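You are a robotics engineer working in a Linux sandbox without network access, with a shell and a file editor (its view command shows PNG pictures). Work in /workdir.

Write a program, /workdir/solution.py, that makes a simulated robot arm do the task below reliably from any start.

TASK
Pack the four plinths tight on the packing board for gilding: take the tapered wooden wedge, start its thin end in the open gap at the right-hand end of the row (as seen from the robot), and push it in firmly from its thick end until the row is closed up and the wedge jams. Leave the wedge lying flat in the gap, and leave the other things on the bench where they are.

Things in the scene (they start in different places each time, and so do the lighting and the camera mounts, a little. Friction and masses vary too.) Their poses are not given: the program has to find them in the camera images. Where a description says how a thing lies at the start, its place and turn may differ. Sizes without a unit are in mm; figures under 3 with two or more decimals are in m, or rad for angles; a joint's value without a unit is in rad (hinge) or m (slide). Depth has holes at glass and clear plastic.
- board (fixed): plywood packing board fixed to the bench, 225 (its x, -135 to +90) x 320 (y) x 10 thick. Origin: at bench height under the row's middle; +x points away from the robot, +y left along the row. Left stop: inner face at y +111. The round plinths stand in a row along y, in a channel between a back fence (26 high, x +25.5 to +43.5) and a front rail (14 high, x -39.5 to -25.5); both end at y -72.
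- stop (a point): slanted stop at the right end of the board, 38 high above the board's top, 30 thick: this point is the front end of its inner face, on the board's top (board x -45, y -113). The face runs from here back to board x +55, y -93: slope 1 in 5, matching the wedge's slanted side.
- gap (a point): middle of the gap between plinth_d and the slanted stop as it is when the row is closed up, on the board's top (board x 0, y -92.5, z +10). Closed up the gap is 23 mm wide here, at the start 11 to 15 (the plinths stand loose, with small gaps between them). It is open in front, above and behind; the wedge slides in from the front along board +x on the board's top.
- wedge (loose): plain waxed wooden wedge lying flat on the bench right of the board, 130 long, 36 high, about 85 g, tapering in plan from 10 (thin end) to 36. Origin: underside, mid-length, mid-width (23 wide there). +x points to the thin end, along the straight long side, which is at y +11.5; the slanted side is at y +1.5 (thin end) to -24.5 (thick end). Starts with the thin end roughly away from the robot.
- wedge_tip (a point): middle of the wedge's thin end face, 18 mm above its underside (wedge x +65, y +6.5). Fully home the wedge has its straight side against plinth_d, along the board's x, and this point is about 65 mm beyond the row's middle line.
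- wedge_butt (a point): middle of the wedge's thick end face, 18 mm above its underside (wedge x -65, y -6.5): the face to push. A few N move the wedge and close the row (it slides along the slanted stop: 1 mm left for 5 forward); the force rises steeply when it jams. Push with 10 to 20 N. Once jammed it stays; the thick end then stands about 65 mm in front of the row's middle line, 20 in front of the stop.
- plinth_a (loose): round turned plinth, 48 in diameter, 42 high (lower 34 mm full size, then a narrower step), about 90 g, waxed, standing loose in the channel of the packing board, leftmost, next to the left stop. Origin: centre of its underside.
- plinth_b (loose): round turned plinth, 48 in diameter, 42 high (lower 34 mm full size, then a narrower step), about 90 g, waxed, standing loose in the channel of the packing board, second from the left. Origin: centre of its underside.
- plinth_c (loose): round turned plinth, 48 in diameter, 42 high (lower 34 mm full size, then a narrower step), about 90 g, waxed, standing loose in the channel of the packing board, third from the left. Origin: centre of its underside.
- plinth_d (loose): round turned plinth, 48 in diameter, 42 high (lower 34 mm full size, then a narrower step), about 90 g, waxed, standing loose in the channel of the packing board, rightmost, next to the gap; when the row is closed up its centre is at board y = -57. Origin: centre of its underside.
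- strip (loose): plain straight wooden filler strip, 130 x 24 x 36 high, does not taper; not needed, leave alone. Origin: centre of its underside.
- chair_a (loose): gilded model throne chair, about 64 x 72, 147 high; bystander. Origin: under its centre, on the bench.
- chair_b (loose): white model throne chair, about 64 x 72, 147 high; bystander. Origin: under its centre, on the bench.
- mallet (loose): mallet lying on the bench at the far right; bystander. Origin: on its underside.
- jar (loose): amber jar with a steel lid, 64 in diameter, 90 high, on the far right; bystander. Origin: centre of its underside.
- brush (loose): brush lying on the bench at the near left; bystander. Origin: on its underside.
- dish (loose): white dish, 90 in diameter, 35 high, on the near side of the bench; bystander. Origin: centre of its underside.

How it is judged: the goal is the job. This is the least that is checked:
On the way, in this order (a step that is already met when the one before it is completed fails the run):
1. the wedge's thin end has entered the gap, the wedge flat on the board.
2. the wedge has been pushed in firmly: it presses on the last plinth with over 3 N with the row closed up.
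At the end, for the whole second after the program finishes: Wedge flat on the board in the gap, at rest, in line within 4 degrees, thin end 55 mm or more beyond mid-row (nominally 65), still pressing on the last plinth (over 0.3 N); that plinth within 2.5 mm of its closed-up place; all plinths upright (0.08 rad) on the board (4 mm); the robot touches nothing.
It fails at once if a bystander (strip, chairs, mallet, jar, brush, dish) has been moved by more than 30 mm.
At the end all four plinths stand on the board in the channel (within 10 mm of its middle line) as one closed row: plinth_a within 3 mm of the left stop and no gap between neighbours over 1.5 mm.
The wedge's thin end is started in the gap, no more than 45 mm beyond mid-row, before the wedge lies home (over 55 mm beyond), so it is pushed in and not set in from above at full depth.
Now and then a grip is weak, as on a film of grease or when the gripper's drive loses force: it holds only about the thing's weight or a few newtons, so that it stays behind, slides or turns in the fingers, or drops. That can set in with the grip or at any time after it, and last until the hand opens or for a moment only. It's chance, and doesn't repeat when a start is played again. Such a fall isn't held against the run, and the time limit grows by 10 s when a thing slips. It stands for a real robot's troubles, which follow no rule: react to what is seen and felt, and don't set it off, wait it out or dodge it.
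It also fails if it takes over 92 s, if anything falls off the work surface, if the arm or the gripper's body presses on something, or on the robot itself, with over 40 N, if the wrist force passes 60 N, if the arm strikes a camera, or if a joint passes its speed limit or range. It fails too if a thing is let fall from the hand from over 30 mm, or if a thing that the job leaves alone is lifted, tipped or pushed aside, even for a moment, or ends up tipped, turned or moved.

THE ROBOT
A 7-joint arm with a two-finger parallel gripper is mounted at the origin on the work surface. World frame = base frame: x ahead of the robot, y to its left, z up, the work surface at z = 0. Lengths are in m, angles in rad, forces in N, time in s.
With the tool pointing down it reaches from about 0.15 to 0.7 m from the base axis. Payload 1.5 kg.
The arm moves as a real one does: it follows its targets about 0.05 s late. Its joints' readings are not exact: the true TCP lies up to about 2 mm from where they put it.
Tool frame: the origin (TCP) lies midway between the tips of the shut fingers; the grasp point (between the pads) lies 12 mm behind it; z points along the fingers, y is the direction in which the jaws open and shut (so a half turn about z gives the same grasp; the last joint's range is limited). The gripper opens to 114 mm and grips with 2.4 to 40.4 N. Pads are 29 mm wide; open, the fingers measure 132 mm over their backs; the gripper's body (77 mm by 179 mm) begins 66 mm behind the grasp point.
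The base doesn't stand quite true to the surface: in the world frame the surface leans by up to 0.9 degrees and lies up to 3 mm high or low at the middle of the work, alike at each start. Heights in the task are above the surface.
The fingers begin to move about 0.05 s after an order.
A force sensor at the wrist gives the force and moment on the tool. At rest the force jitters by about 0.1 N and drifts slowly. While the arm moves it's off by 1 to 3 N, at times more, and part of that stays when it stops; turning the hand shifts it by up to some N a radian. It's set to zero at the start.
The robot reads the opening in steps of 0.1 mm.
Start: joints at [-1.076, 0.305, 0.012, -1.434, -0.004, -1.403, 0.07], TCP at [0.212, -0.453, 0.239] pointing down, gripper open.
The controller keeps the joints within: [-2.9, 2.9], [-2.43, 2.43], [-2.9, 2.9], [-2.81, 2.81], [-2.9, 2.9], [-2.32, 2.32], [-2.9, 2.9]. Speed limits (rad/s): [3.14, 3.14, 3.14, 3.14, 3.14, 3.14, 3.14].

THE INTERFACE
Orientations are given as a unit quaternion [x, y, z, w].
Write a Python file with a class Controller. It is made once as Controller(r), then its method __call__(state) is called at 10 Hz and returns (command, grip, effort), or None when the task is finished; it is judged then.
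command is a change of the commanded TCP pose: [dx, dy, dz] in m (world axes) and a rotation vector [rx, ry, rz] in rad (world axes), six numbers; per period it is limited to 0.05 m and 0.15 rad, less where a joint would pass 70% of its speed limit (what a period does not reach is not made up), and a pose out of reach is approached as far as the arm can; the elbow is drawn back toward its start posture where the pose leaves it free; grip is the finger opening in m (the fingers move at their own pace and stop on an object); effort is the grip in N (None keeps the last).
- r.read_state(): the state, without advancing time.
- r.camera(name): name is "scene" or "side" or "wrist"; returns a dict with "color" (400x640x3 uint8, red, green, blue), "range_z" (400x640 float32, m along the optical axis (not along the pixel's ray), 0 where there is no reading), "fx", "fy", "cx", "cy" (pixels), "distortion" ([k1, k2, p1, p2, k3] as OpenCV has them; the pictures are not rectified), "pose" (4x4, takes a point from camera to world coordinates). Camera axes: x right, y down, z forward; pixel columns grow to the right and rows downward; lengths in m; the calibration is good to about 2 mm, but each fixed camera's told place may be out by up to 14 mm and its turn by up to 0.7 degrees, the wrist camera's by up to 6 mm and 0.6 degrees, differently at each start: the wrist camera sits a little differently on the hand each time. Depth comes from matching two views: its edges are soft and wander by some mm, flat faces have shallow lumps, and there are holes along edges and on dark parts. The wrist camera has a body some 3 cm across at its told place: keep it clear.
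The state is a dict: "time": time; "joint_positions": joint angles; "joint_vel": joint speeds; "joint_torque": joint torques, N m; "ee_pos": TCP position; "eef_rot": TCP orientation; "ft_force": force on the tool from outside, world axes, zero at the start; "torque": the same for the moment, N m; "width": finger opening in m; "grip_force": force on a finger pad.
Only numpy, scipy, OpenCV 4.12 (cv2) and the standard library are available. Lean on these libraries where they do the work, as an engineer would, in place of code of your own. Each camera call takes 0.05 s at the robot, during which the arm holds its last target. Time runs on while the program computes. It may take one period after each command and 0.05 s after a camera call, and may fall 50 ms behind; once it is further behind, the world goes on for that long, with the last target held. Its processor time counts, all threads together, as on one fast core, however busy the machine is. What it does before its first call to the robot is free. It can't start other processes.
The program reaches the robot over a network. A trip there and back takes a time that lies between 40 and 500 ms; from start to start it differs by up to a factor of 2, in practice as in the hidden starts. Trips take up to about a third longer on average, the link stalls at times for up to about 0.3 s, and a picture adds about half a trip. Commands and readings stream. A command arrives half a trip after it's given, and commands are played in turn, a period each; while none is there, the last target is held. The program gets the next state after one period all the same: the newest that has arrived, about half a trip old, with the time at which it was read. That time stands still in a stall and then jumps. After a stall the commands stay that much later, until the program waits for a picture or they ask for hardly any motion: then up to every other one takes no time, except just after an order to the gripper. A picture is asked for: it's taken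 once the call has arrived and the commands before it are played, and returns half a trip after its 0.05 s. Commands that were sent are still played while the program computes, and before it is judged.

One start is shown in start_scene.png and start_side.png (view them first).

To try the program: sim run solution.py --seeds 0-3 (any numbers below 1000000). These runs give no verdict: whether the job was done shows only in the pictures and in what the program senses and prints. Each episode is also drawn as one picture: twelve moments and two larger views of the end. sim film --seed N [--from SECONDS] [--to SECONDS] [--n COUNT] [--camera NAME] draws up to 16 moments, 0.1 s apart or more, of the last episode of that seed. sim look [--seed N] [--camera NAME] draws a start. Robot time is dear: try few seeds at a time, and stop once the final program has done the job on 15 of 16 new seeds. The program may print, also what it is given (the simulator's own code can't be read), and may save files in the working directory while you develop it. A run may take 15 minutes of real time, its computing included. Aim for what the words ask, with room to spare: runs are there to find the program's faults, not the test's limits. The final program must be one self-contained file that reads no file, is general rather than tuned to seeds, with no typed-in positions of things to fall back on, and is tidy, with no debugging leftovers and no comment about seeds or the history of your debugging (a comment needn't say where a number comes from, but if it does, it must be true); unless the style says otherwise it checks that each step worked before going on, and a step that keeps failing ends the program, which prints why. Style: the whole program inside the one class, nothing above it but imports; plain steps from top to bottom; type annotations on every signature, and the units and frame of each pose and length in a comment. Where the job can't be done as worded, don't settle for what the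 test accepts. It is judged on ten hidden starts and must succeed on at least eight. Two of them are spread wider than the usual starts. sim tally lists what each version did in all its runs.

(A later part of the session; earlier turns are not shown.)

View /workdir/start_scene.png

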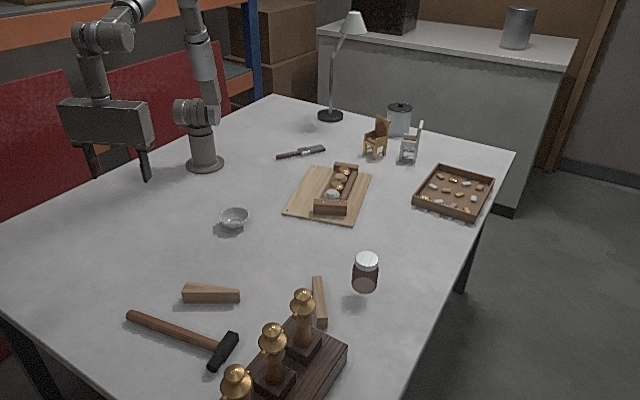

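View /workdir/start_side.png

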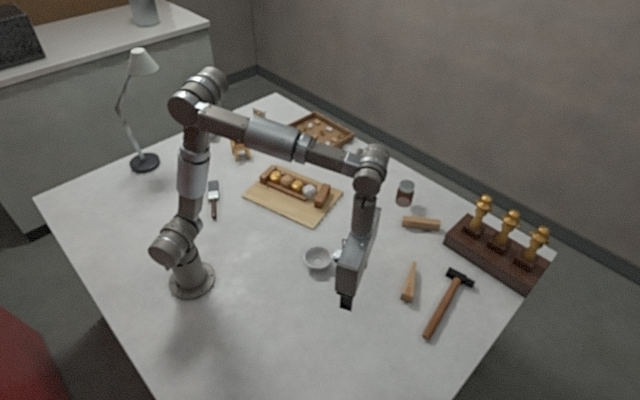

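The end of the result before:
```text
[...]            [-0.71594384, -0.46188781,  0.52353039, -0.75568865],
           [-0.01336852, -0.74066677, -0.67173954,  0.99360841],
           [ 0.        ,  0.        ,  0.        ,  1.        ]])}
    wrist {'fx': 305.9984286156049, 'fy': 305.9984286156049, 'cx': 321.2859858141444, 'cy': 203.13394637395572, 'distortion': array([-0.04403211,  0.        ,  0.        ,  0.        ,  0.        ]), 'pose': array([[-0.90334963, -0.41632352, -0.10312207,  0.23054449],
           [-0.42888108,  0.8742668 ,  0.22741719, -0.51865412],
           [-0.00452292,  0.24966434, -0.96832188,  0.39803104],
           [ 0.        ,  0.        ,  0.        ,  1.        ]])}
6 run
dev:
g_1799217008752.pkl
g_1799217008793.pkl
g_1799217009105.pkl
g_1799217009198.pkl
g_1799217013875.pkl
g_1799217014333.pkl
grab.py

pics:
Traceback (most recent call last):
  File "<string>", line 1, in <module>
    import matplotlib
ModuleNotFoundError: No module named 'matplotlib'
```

```bash
cd /workdir; cat > dev/v.py <<'E'
import numpy as np, pickle, glob, cv2
def cloud(c):
    h,w=c['range_z'].shape
    uv=np.stack(np.meshgrid(np.arange(w),np.arange(h)),-1).reshape(-1,1,2).astype(np.float32)
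    K=np.array([[c['fx'],0,c['cx']],[0,c['fy'],c['cy']],[0,0,1]])
    n=cv2.undistortPoints(uv,K,c['distortion']).reshape(h,w,2)
    z=c['range_z']
    p=np.dstack([n*z[...,None],z])
    return p@c['pose'][:3,:3].T+c['pose'][:3,3], z>0
def top(c,res=.002,x0=0,x1=.9,y0=-.7,y1=.4):
    P,ok=cloud(c); p=P[ok]; col=c['color'][ok]
    m=(p[:,2]<.2)&(p[:,2]>-.05); p=p[m]; col=col[m]
    o=np.argsort(p[:,2]); p=p[o]; col=col[o]
    H=int((x1-x0)/res);W=int((y1-y0)/res)
    i=((x1-p[:,0])/res).astype(int); j=((y1-p[:,1])/res).astype(int)
    m=(i>=0)&(i<H)&(j>=0)&(j<W)
    a=np.zeros((H,W,3),np.uint8); a[i[m],j[m]]=col[m][:,::-1]
    hh=np.zeros((H,W),np.uint8); hh[i[m],j[m]]=np.clip((p[m,2]+.015)/.08*255,1,255)
    b=cv2.applyColorMap(hh,cv2.COLORMAP_TURBO); b[hh==0]=0
    return a,b
if __name__=="__main__":
    fs=sorted(glob.glob('dev/g_*.pkl'))
    D=[pickle.load(open(f,'rb')) for f in fs]
    cv2.imwrite('dev/a.png',np.vstack([np.hstack([d[n]['color'][...,::-1] for n in("scene","side","wrist")]) for d in D[:4]]))
    cv2.imwrite('dev/b.png',np.vstack([np.hstack(top(d['scene'],.0025)+top(d['side'],.0025)) for d in D[:4]]))
E
python3 dev/v.py
```

View /workdir/dev/a.png

View /workdir/dev/b.png

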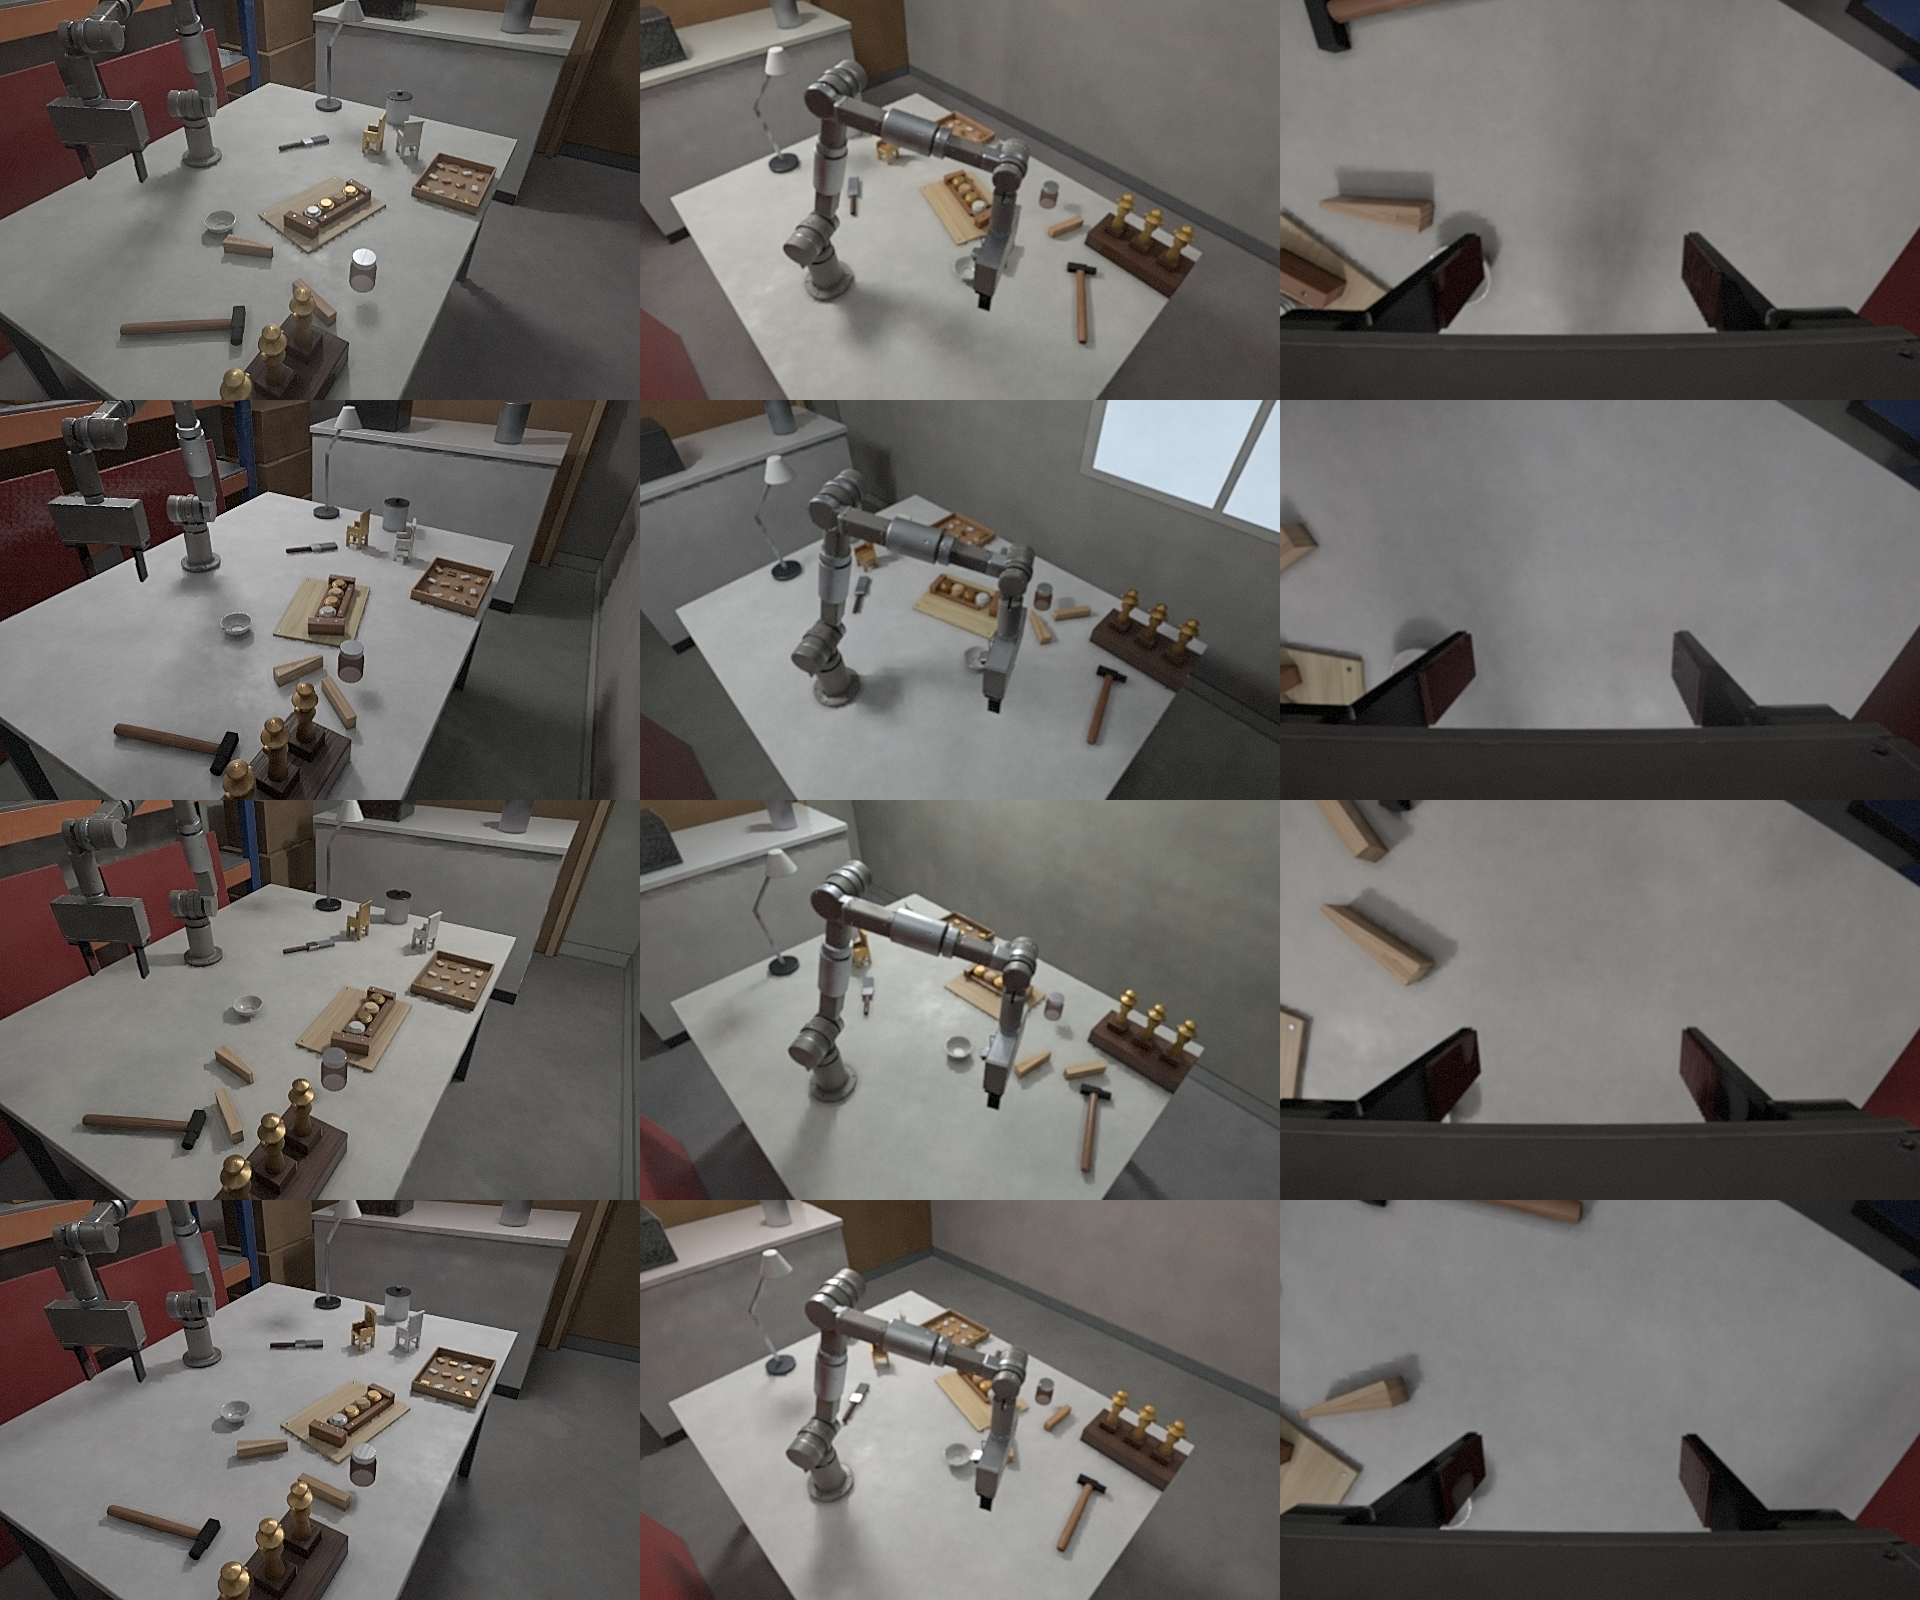

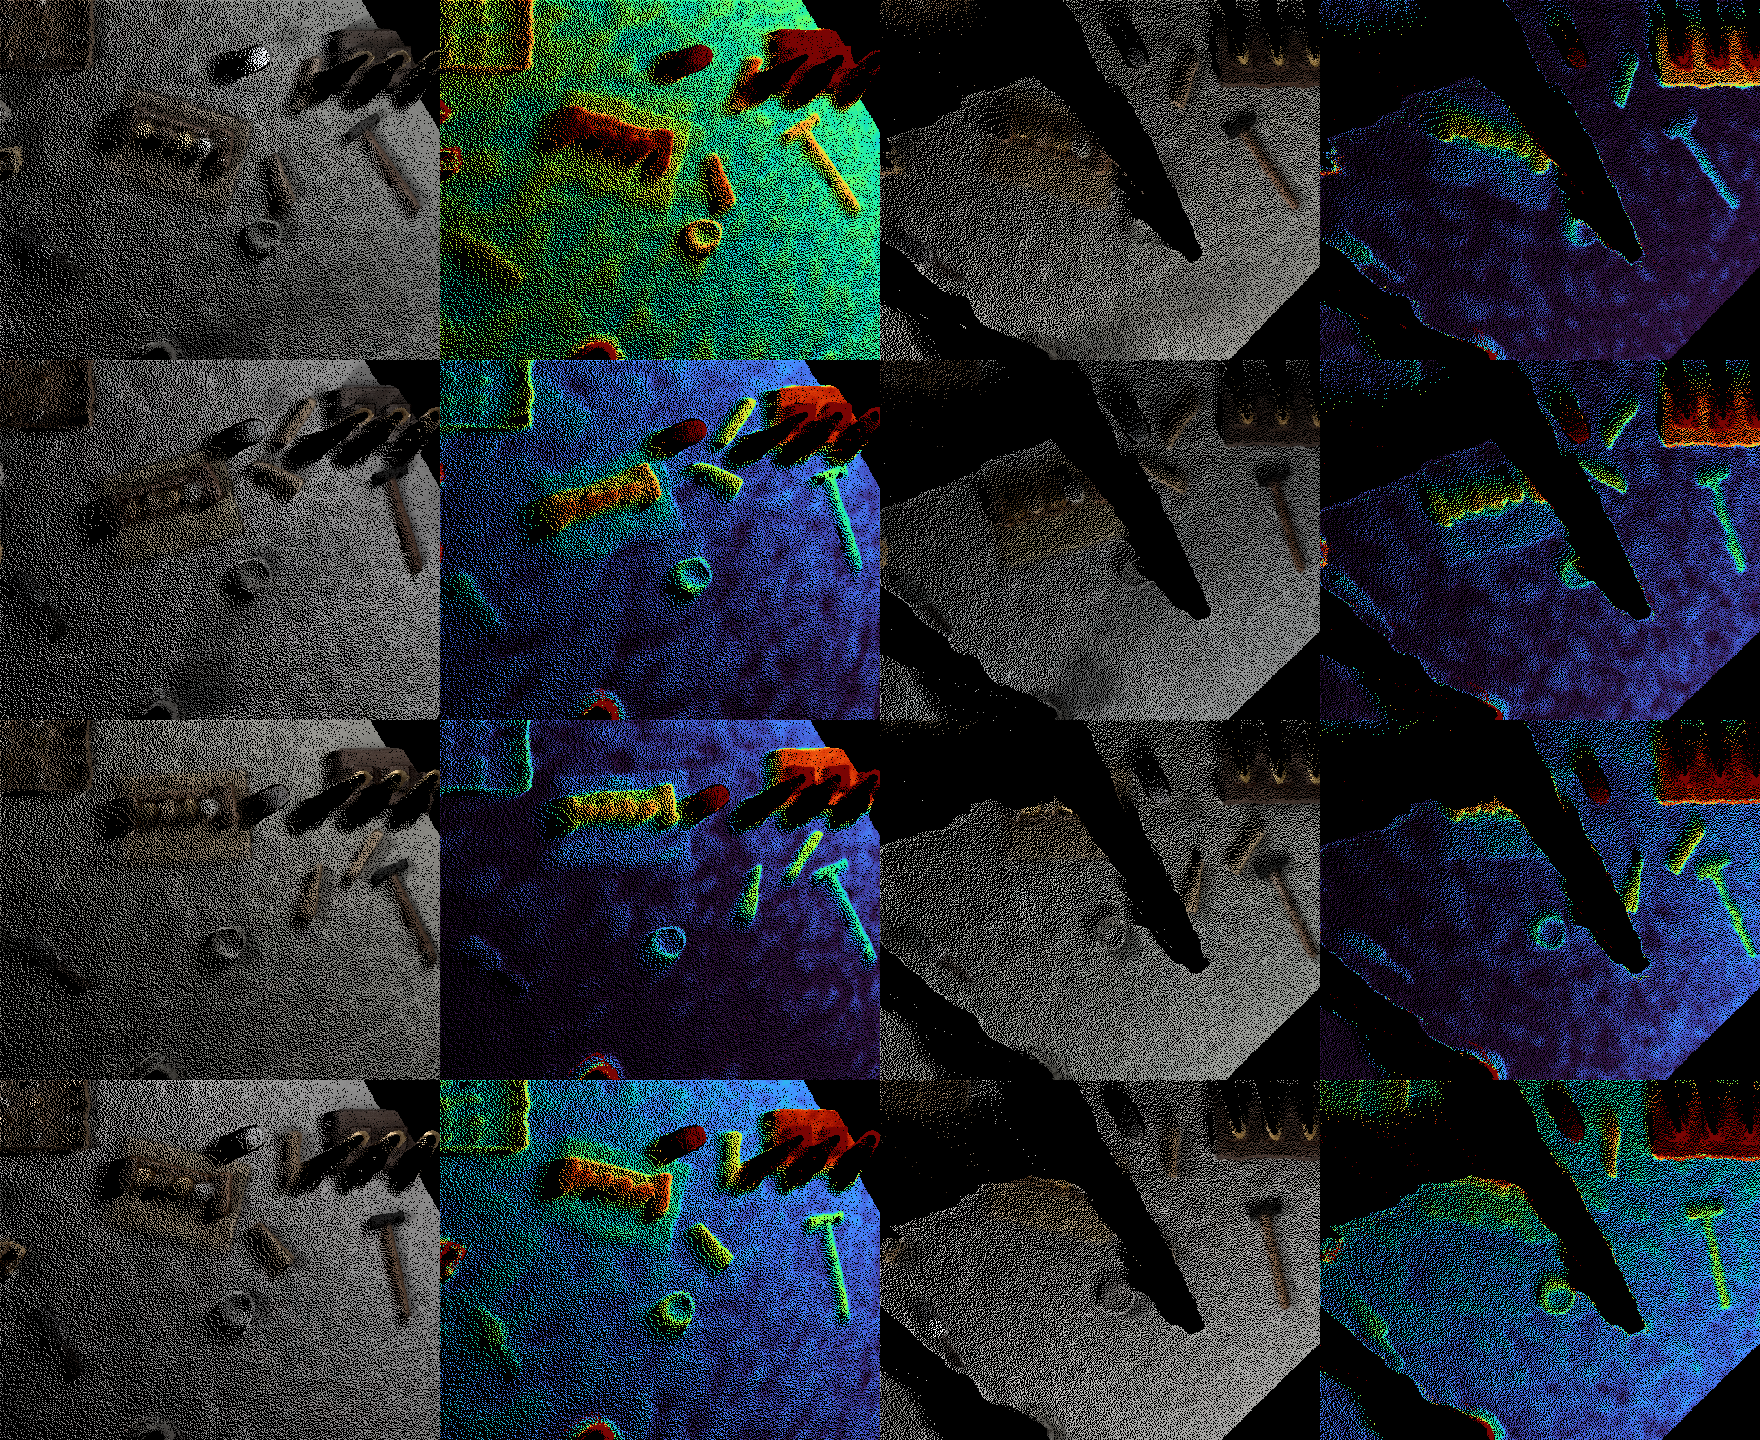

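```bash
cd /workdir; cat > dev/grab2.py <<'E'
import numpy as np, pickle, time
from scipy.spatial.transform import Rotation as R
class Controller:
    def __init__(s, r):
        s.r=r; s.st=r.read_state(); s.p=s.st['ee_pos'].copy(); s.R=R.from_quat(s.st['eef_rot']); s.g=s.run(); s.w=.114; s.log=[]
    def move(s,p,yaw):
        Rt=R.from_euler('z',yaw)*R.from_euler('x',np.pi); d=np.array(p)-s.p; rv=(Rt*s.R.inv()).as_rotvec()
        n=int(max(np.linalg.norm(d)/.02,np.linalg.norm(rv)/.08,3))+1
        u=np.linspace(0,1,n+1); u=np.diff(u*u*(3-2*u))
        for k in u: yield np.r_[d*k,rv*k],s.w,20
        s.p=np.array(p); s.R=Rt
        for k in range(7): yield np.zeros(6),s.w,20
        print(s.st['time'],s.st['ee_pos']-s.p,(R.from_quat(s.st['eef_rot'])*Rt.inv()).as_rotvec(),s.st['ft_force'],s.st['joint_positions'])
    def run(s):
        D={'scene':s.r.camera('scene')}
        for i,(p,w) in enumerate([((.45,-.17,.30),.114),((.45,-.12,.16),0),((.42,-.30,.14),.06)]):
            s.w=w
            yield from s.move(p,0)
            D[i]=s.r.camera('wrist'); D[i]['state']=s.st
        D['log']=s.log
        pickle.dump(D,open('/workdir/dev/h_%d.pkl'%int(time.time()*1000),'wb'))
    def __call__(s,st):
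        s.st=st; s.log.append((st,s.p)); return next(s.g,None)
E
sim run dev/grab2.py --seeds 0-2
cat > dev/v2.py <<'E'
import sys; sys.path.insert(0,'dev')
from v import *
D=[pickle.load(open(f,'rb')) for f in sorted(glob.glob('dev/h_*.pkl'))]
def hz(c):
    P,ok=cloud(c); b=cv2.applyColorMap(np.clip((P[...,2]+.015)/.08*255,1,255).astype(np.uint8),cv2.COLORMAP_TURBO); b[~ok]=0; return b
cv2.imwrite('dev/a.png',np.vstack([np.hstack([d[n]['color'][...,::-1] for n in range(3)]) for d in D]))
cv2.imwrite('dev/b.png',np.vstack([np.hstack([hz(d[n]) for n in range(3)]) for d in D]))
E
python3 dev/v2.py
```

View /workdir/dev/a.png

View /workdir/dev/b.png

```text
seed 0: ran (8.89 s)
  peaks (forces smoothed over 0.04 s; joint_speed as a share of its limit): {'wrist_N': 2.01, 'joint_speed': 0.23}
  printed:
    2.8917 [-0.00441869 -0.00622515  0.0041487 ] [-0.00651121 -0.00646831 -0.01294199] [-0.6418206  -1.00492427 -0.41602799] [-0.50853126  0.20584884  0.26037653 -1.38483806 -0.05738897 -1.54981734
     -0.23969984]
    4.8583 [-0.00335379 -0.00411316  0.00408304] [-0.00487295 -0.00759255 -0.00901098] [-0.26955906 -0.12522266 -0.59784802] [-0.31493048  0.24769915  0.14539914 -1.71702543 -0.04239019 -1.17138812
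     -0.1487156 ]
    7.0083 [-0.00176197 -0.00124493  0.00412635] [-0.00420094 -0.00799312 -0.00087227] [-0.54704587 -0.0996259  -0.43995452] [-0.57115135  0.39206097  0.01516549 -1.5745855  -0.0055891  -1.16598642
     -0.5541121 ]
seed 1: ran (8.75 s)
  peaks (forces smoothed over 0.04 s; joint_speed as a share of its limit): {'wrist_N': 1.84, 'joint_speed': 0.22}
  printed:
    2.8583 [-0.004037   -0.00521139  0.00412805] [-0.00500881 -0.00688432 -0.01162025] [ 0.64916834  0.89233122 -0.70026281] [-0.50420973  0.20632922  0.25654404 -1.38406044 -0.05519003 -1.54989416
     -0.24052738]
    4.775 [-0.00370009 -0.00407001  0.00373157] [-0.00484101 -0.00687704 -0.00889474] [ 0.47960705  0.5866702  -0.24109814] [-0.31301912  0.24802517  0.14306527 -1.71762412 -0.04192285 -1.1710894
     -0.14933761]
    6.8833 [-0.00195538 -0.00140388  0.00407544] [-0.00414944 -0.00779638 -0.00140805] [ 0.55195125  0.72701047 -0.49363057] [-0.57134142  0.39214718  0.01484349 -1.57462777 -0.00551983 -1.16605048
     -0.55409019]
seed 2: ran (9.18 s)
  peaks (forces smoothed over 0.04 s; joint_speed as a share of its limit): {'wrist_N': 1.94, 'joint_speed': 0.23}
  printed:
    2.9333 [-0.00421129 -0.0054184   0.00413816] [-0.00563349 -0.00665389 -0.01140227] [ 0.12466738  0.52665613 -0.73914063] [-0.51171179  0.20515769  0.26573032 -1.38576236 -0.05738316 -1.54988088
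     -0.23913368]
    4.9583 [-0.00298629 -0.00379437  0.00426225] [-0.0050726  -0.00828035 -0.0082753 ] [ 0.12955486  0.076384   -0.5657484 ] [-0.31675112  0.24723618  0.14870206 -1.71712931 -0.04328983 -1.17116313
     -0.14772312]
    7.1833 [-0.001734   -0.00110962  0.00407871] [-0.00406042 -0.00772682 -0.00027935] [ 0.11738063  0.21365004 -0.13354137] [-0.57111679  0.39213566  0.0154833  -1.57459486 -0.00574543 -1.16620472
     -0.55431631]
seed 0 drawn, picture: /workdir/pics/film_9_0.png
seed 1 drawn, picture: /workdir/pics/film_9_1.png
seed 2 drawn, picture: /workdir/pics/film_9_2.png
3 run
```

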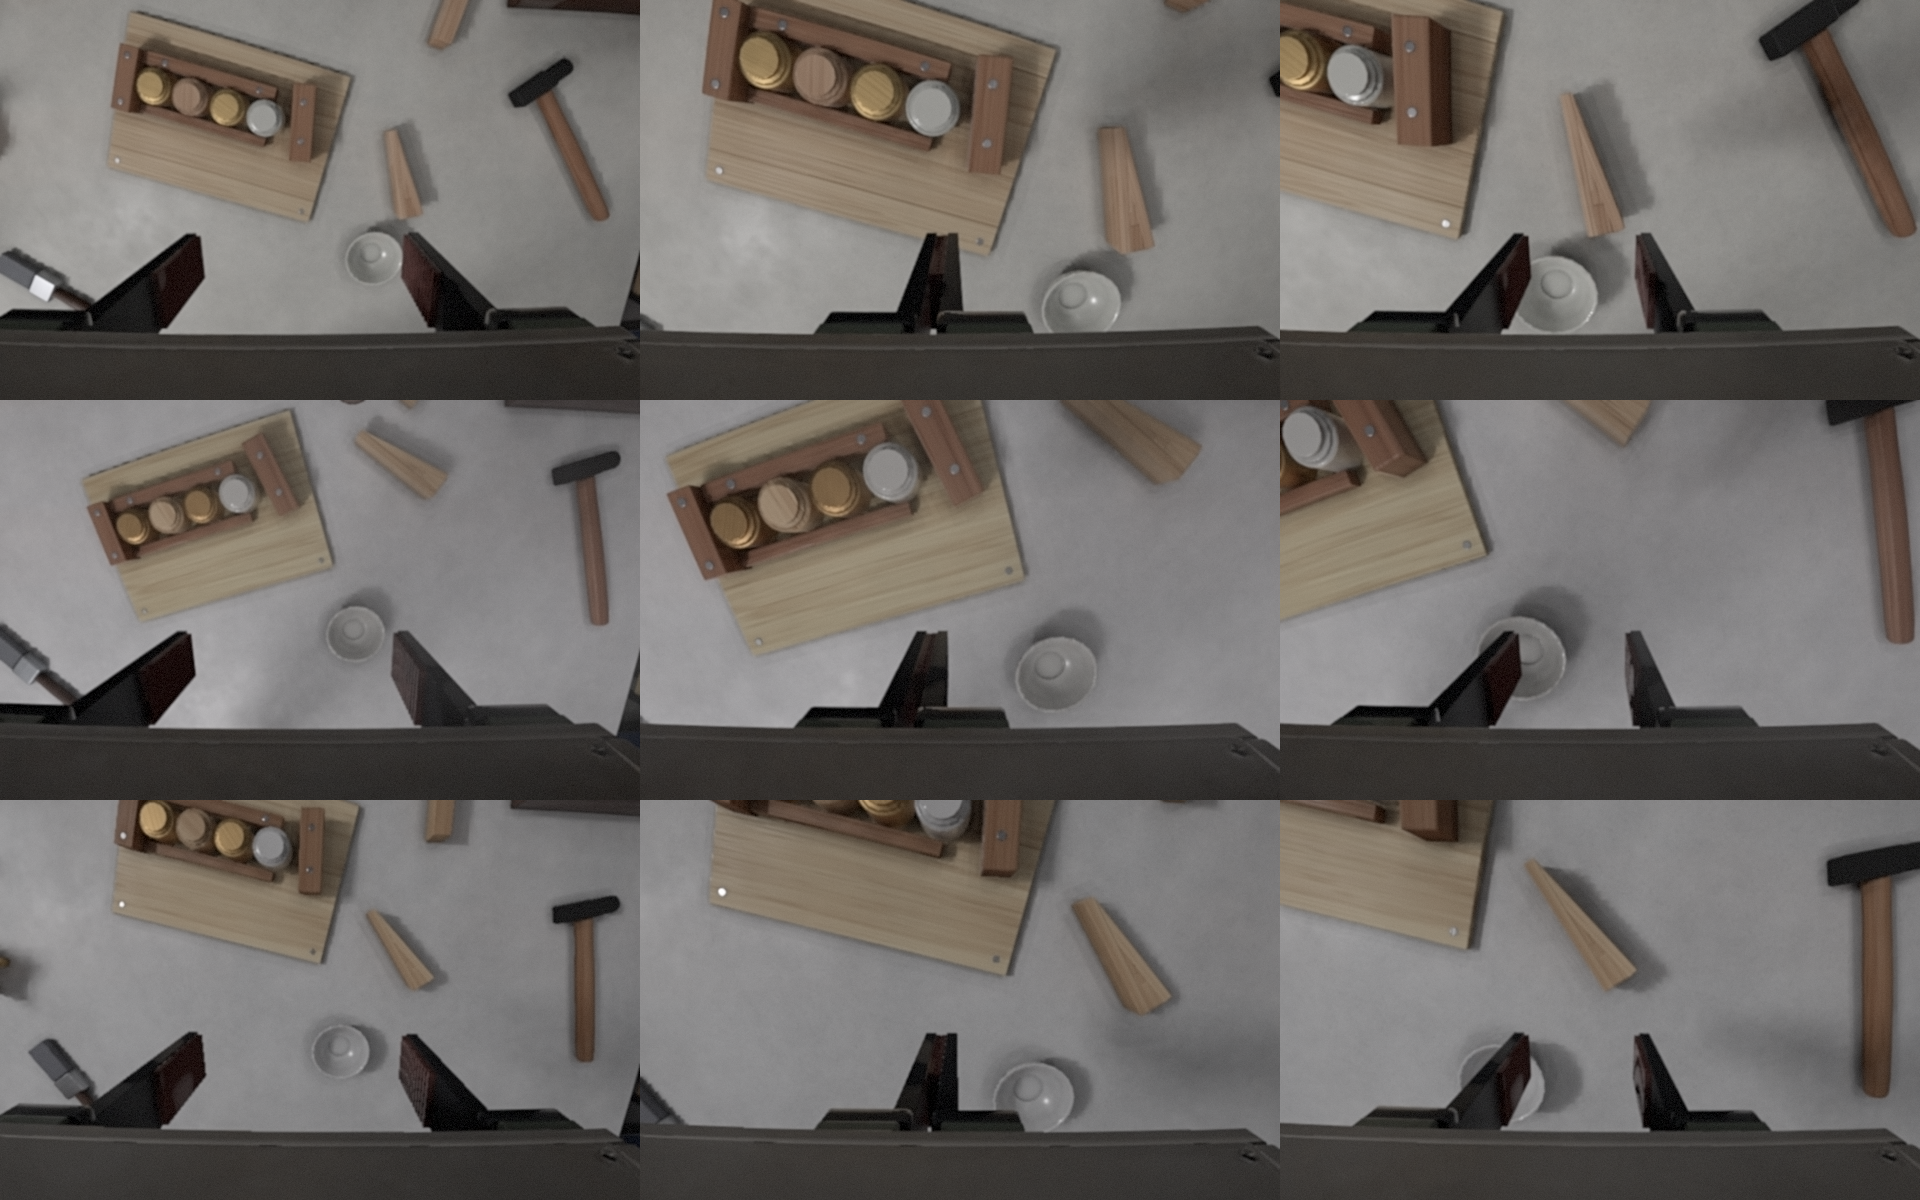

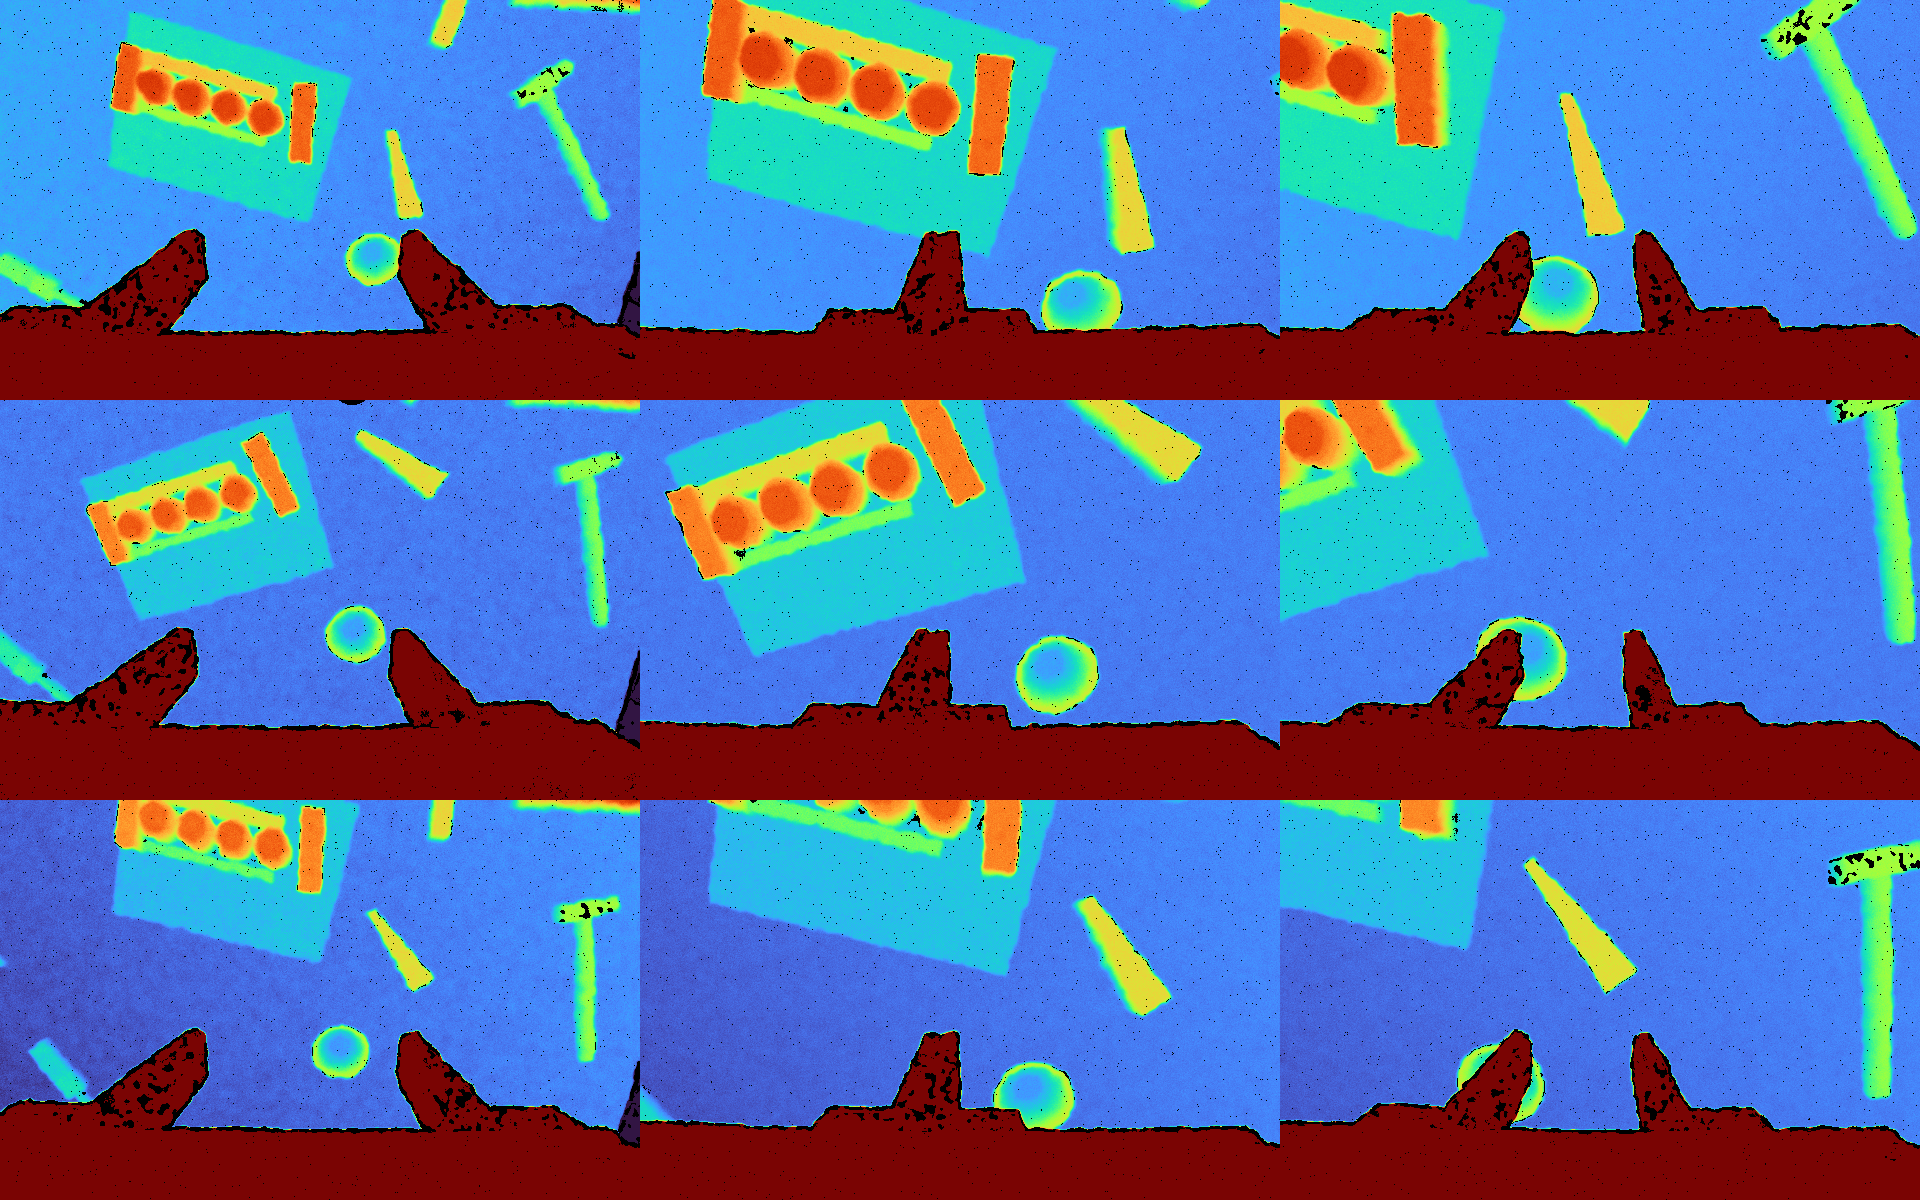

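```bash
cd /workdir; cat > dev/v3.py <<'E'
import sys; sys.path.insert(0,'dev')
from v import *
from scipy.spatial.transform import Rotation as R
np.set_printoptions(precision=1,suppress=True,linewidth=200)
D=[pickle.load(open(f,'rb')) for f in sorted(glob.glob('dev/h_*.pkl'))]
for st,p in D[0]['log']: print(round(st['time'],2),st['ee_pos']*1e3,p*1e3,st['ft_force'],round(st['width']*1e3,1))
rows=[]
for d in D:
  row=[]
  for n in range(3):
    c=d[n]; st=c['state']; Rm=R.from_quat(st['eef_rot']).as_matrix()
    print('cam in tool',Rm.T@(c['pose'][:3,3]-st['ee_pos'])*1e3,R.from_matrix(Rm.T@c['pose'][:3,:3]).as_euler('xyz',degrees=True), st['width'])
    P,ok=cloud(c); q=(P[ok]-st['ee_pos'])@Rm*1e3
    q=q[(q[:,2]<20)&(q[:,2]>-100)&(abs(q[:,0])<60)&(abs(q[:,1])<80)]
    im=np.zeros((480,900,3),np.uint8)
    for a in q[::1]:
        im[int((a[2]+100)*4),int((a[1]+80)*3.5)]=255; im[int((a[2]+100)*4),560+min(339,max(0,int((a[0]+30)*4)))]=255
    im[400]=(0,0,255); im[:,280]=(0,0,255); im[:,680]=(0,0,255)
    row.append(cv2.resize(im,None,fx=.7,fy=.7,interpolation=cv2.INTER_AREA))
  rows.append(np.hstack(row))
cv2.imwrite('dev/a.png',np.vstack(rows))
E
python3 dev/v3.py
```

View /workdir/dev/a.png

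```text
0.0 [ 214.2 -450.6  234.3] [ 214.2 -450.6  234.3] [0. 0. 0.] 114.2
0.38 [ 214.4 -450.5  234.2] [ 214.2 -450.6  234.3] [-0.1  0.1 -0.3] 114.2
0.51 [ 214.4 -450.5  234.2] [ 214.2 -450.6  234.3] [-0.   0.  -0.5] 114.2
0.59 [ 214.5 -450.5  234.2] [ 214.2 -450.6  234.3] [ 0.   0.2 -0.7] 114.2
0.71 [ 214.4 -450.1  234.9] [ 214.2 -450.6  234.3] [-0.2 -0.6 -0.7] 114.0
0.78 [ 214.5 -447.   237. ] [ 214.2 -450.6  234.3] [-1.3  0.2 -0.4] 114.0
0.88 [ 220.8 -439.9  240. ] [ 214.2 -450.6  234.3] [-0.8 -0.6 -1. ] 114.0
1.01 [ 237.1 -424.8  244. ] [ 214.2 -450.6  234.3] [ 1.  -0.  -1.3] 114.0
1.11 [ 247.7 -409.6  248.4] [ 214.2 -450.6  234.3] [-0.5  0.4 -0.6] 114.0
1.19 [ 260.3 -395.1  252.1] [ 214.2 -450.6  234.3] [ 0.1 -0.1 -0.7] 114.0
1.3 [ 278.8 -374.   257.2] [ 214.2 -450.6  234.3] [-1.6  0.  -0.8] 114.0
1.38 [ 291.6 -358.7  260.9] [ 214.2 -450.6  234.3] [-0.5  1.6 -1.7] 114.0
1.48 [ 311.1 -335.1  266.4] [ 214.2 -450.6  234.3] [0.3 0.7 0.2] 114.0
1.57 [ 328.1 -314.8  271. ] [ 214.2 -450.6  234.3] [-0.7  0.3 -0.5] 114.0
1.71 [ 351.5 -283.5  275.8] [ 214.2 -450.6  234.3] [ 0.6  0.7 -1.1] 114.0
1.81 [ 370.2 -261.   280.6] [ 214.2 -450.6  234.3] [-0.3  1.  -1.5] 114.0
1.88 [ 381.3 -247.1  284.2] [ 214.2 -450.6  234.3] [ 0.3  0.  -0.5] 114.0
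2.01 [ 402.1 -221.6  292.2] [ 214.2 -450.6  234.3] [ 0.4 -0.5 -0.3] 114.0
2.09 [ 413.7 -207.4  295.8] [ 214.2 -450.6  234.3] [-0.1  0.5 -0.6] 114.0
2.18 [ 424.8 -193.7  299.1] [ 214.2 -450.6  234.3] [-1.1  0.7 -1. ] 114.0
2.31 [ 437.  -180.8  302.4] [ 450. -170.  300.] [-0.5  0.9  0.4] 114.0
2.38 [ 442.3 -175.5  303.5] [ 450. -170.  300.] [-0.6  0.1 -1. ] 114.0
2.5 [ 447.1 -170.8  304.3] [ 450. -170.  300.] [-0.4  0.4 -0.9] 114.0
2.6 [ 447.4 -171.6  304.3] [ 450. -170.  300.] [-0.5 -0.2 -0.6] 114.0
2.67 [ 446.9 -172.7  304.2] [ 450. -170.  300.] [-0.3  0.1 -0.7] 114.0
2.77 [ 446.  -174.7  304.1] [ 450. -170.  300.] [-0.3  0.1 -1. ] 114.0
2.89 [ 445.6 -176.2  304.1] [ 450. -170.  300.] [-0.6 -1.  -0.4] 114.0
3.45 [ 448.  -170.8  304.2] [ 450. -170.  300.] [-0.5  0.  -0.4] 114.0
3.57 [ 447.8 -171.1  304.2] [ 450. -170.  300.] [-0.6  0.  -0.5] 114.0
3.64 [ 447.8 -171.2  304.2] [ 450. -170.  300.] [-0.6  0.1 -0.6] 114.0
3.74 [ 448.6 -171.8  301.9] [ 450. -170.  300.] [-0.6 -0.3 -0. ] 110.2
3.86 [ 446.9 -170.7  285.4] [ 450. -170.  300.] [-0.4 -1.2  0.1] 98.1
3.92 [ 446.2 -164.6  271.2] [ 450. -170.  300.] [-1.   0.5 -1.1] 90.7
4.06 [ 447.7 -152.2  239.3] [ 450. -170.  300.] [-0.1 -0.5  0.7] 75.6
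4.15 [ 448.4 -142.8  215.8] [ 450. -170.  300.] [ 0.1 -1.3 -1.2] 65.3
4.26 [ 449.  -131.5  190.7] [ 450. -120.  160.] [-0.1 -0.9 -0.4] 53.0
4.35 [ 449.3 -124.7  175. ] [ 450. -120.  160.] [-0.2 -0.6 -1.8] 42.6
4.46 [ 449.  -122.2  166.1] [ 450. -120.  160.] [ 0.2  0.2 -1.3] 30.4
4.53 [ 448.5 -122.3  165. ] [ 450. -120.  160.] [-0.3  0.5 -0.5] 21.9
4.66 [ 447.9 -123.4  164.9] [ 450. -120.  160.] [-0.3 -0.1 -0.5] 7.8
4.75 [ 447.3 -123.8  164.6] [ 450. -120.  160.] [-0.4 -0.2 -0.3] 1.2
4.86 [ 446.6 -124.1  164.1] [ 450. -120.  160.] [-0.3 -0.1 -0.6] 0.4
5.39 [ 447.1 -122.3  163.9] [ 450. -120.  160.] [-0.4  0.2 -0.6] 0.4
5.49 [ 447.2 -122.4  164. ] [ 450. -120.  160.] [-0.3 -0.1 -0.4] 0.4
5.58 [ 447.3 -122.3  164.1] [ 450. -120.  160.] [-0.4  0.2 -0.5] 0.4
5.72 [ 447.  -125.5  163.3] [ 450. -120.  160.] [0.3 1.1 0.3] 10.0
5.81 [ 444.4 -140.3  162.1] [ 450. -120.  160.] [ 0.6 -0.2 -0.1] 20.1
5.91 [ 440.  -154.9  160.3] [ 450. -120.  160.] [ 0.1 -0.7 -0.4] 31.3
6.0 [ 438.1 -175.5  158. ] [ 450. -120.  160.] [0.9 1.2 0.4] 41.7
6.11 [ 434.1 -205.1  154.9] [ 450. -120.  160.] [ 0.1  0.5 -0.2] 54.0
6.21 [ 429.3 -231.9  151.8] [ 450. -120.  160.] [-1.4 -0.5  0. ] 59.3
6.29 [ 425.7 -254.   149.5] [ 450. -120.  160.] [-1.5 -1.2  0.4] 59.9
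6.41 [ 419.8 -281.5  146.7] [ 420. -300.  140.] [-0.9 -0.3 -0.5] 60.0
6.5 [ 417.5 -295.1  145. ] [ 420. -300.  140.] [-1.8 -0.6 -0.7] 60.0
6.58 [ 416.4 -300.8  144.3] [ 420. -300.  140.] [-1.  -0.4 -0.6] 60.0
6.71 [ 416.8 -302.9  144.1] [ 420. -300.  140.] [-0.  -0.  -0.1] 60.0
6.8 [ 417.6 -302.   144.1] [ 420. -300.  140.] [-0.7  0.2 -0.4] 60.0
6.91 [ 418.2 -301.3  144.1] [ 420. -300.  140.] [-0.6  0.3 -0.3] 60.0
7.01 [ 418.2 -301.2  144.1] [ 420. -300.  140.] [-0.5 -0.1 -0.4] 60.0
cam in tool [  69.2    9.1 -164.6] [-13.9  -0.1  89.4] 0.114036
cam in tool [  66.9   12.2 -163.3] [-14.2  -0.   89.8] 0.000408
cam in tool [  66.6   14.9 -164.7] [-14.    0.1  90.1] 0.059976
cam in tool [  68.8   10.  -164.5] [-14.   -0.   89.5] 0.114036
cam in tool [  67.5   12.4 -164.1] [-14.   -0.   89.8] 0.000408
cam in tool [  66.7   14.7 -164.7] [-14.    0.1  90.1] 0.059976
cam in tool [  69.     9.9 -164.5] [-13.9  -0.1  89.5] 0.114036
cam in tool [  66.8   12.7 -163.3] [-14.1  -0.   89.8] 0.00051
cam in tool [  66.7   14.8 -164.7] [-14.    0.1  90.1] 0.059976
```

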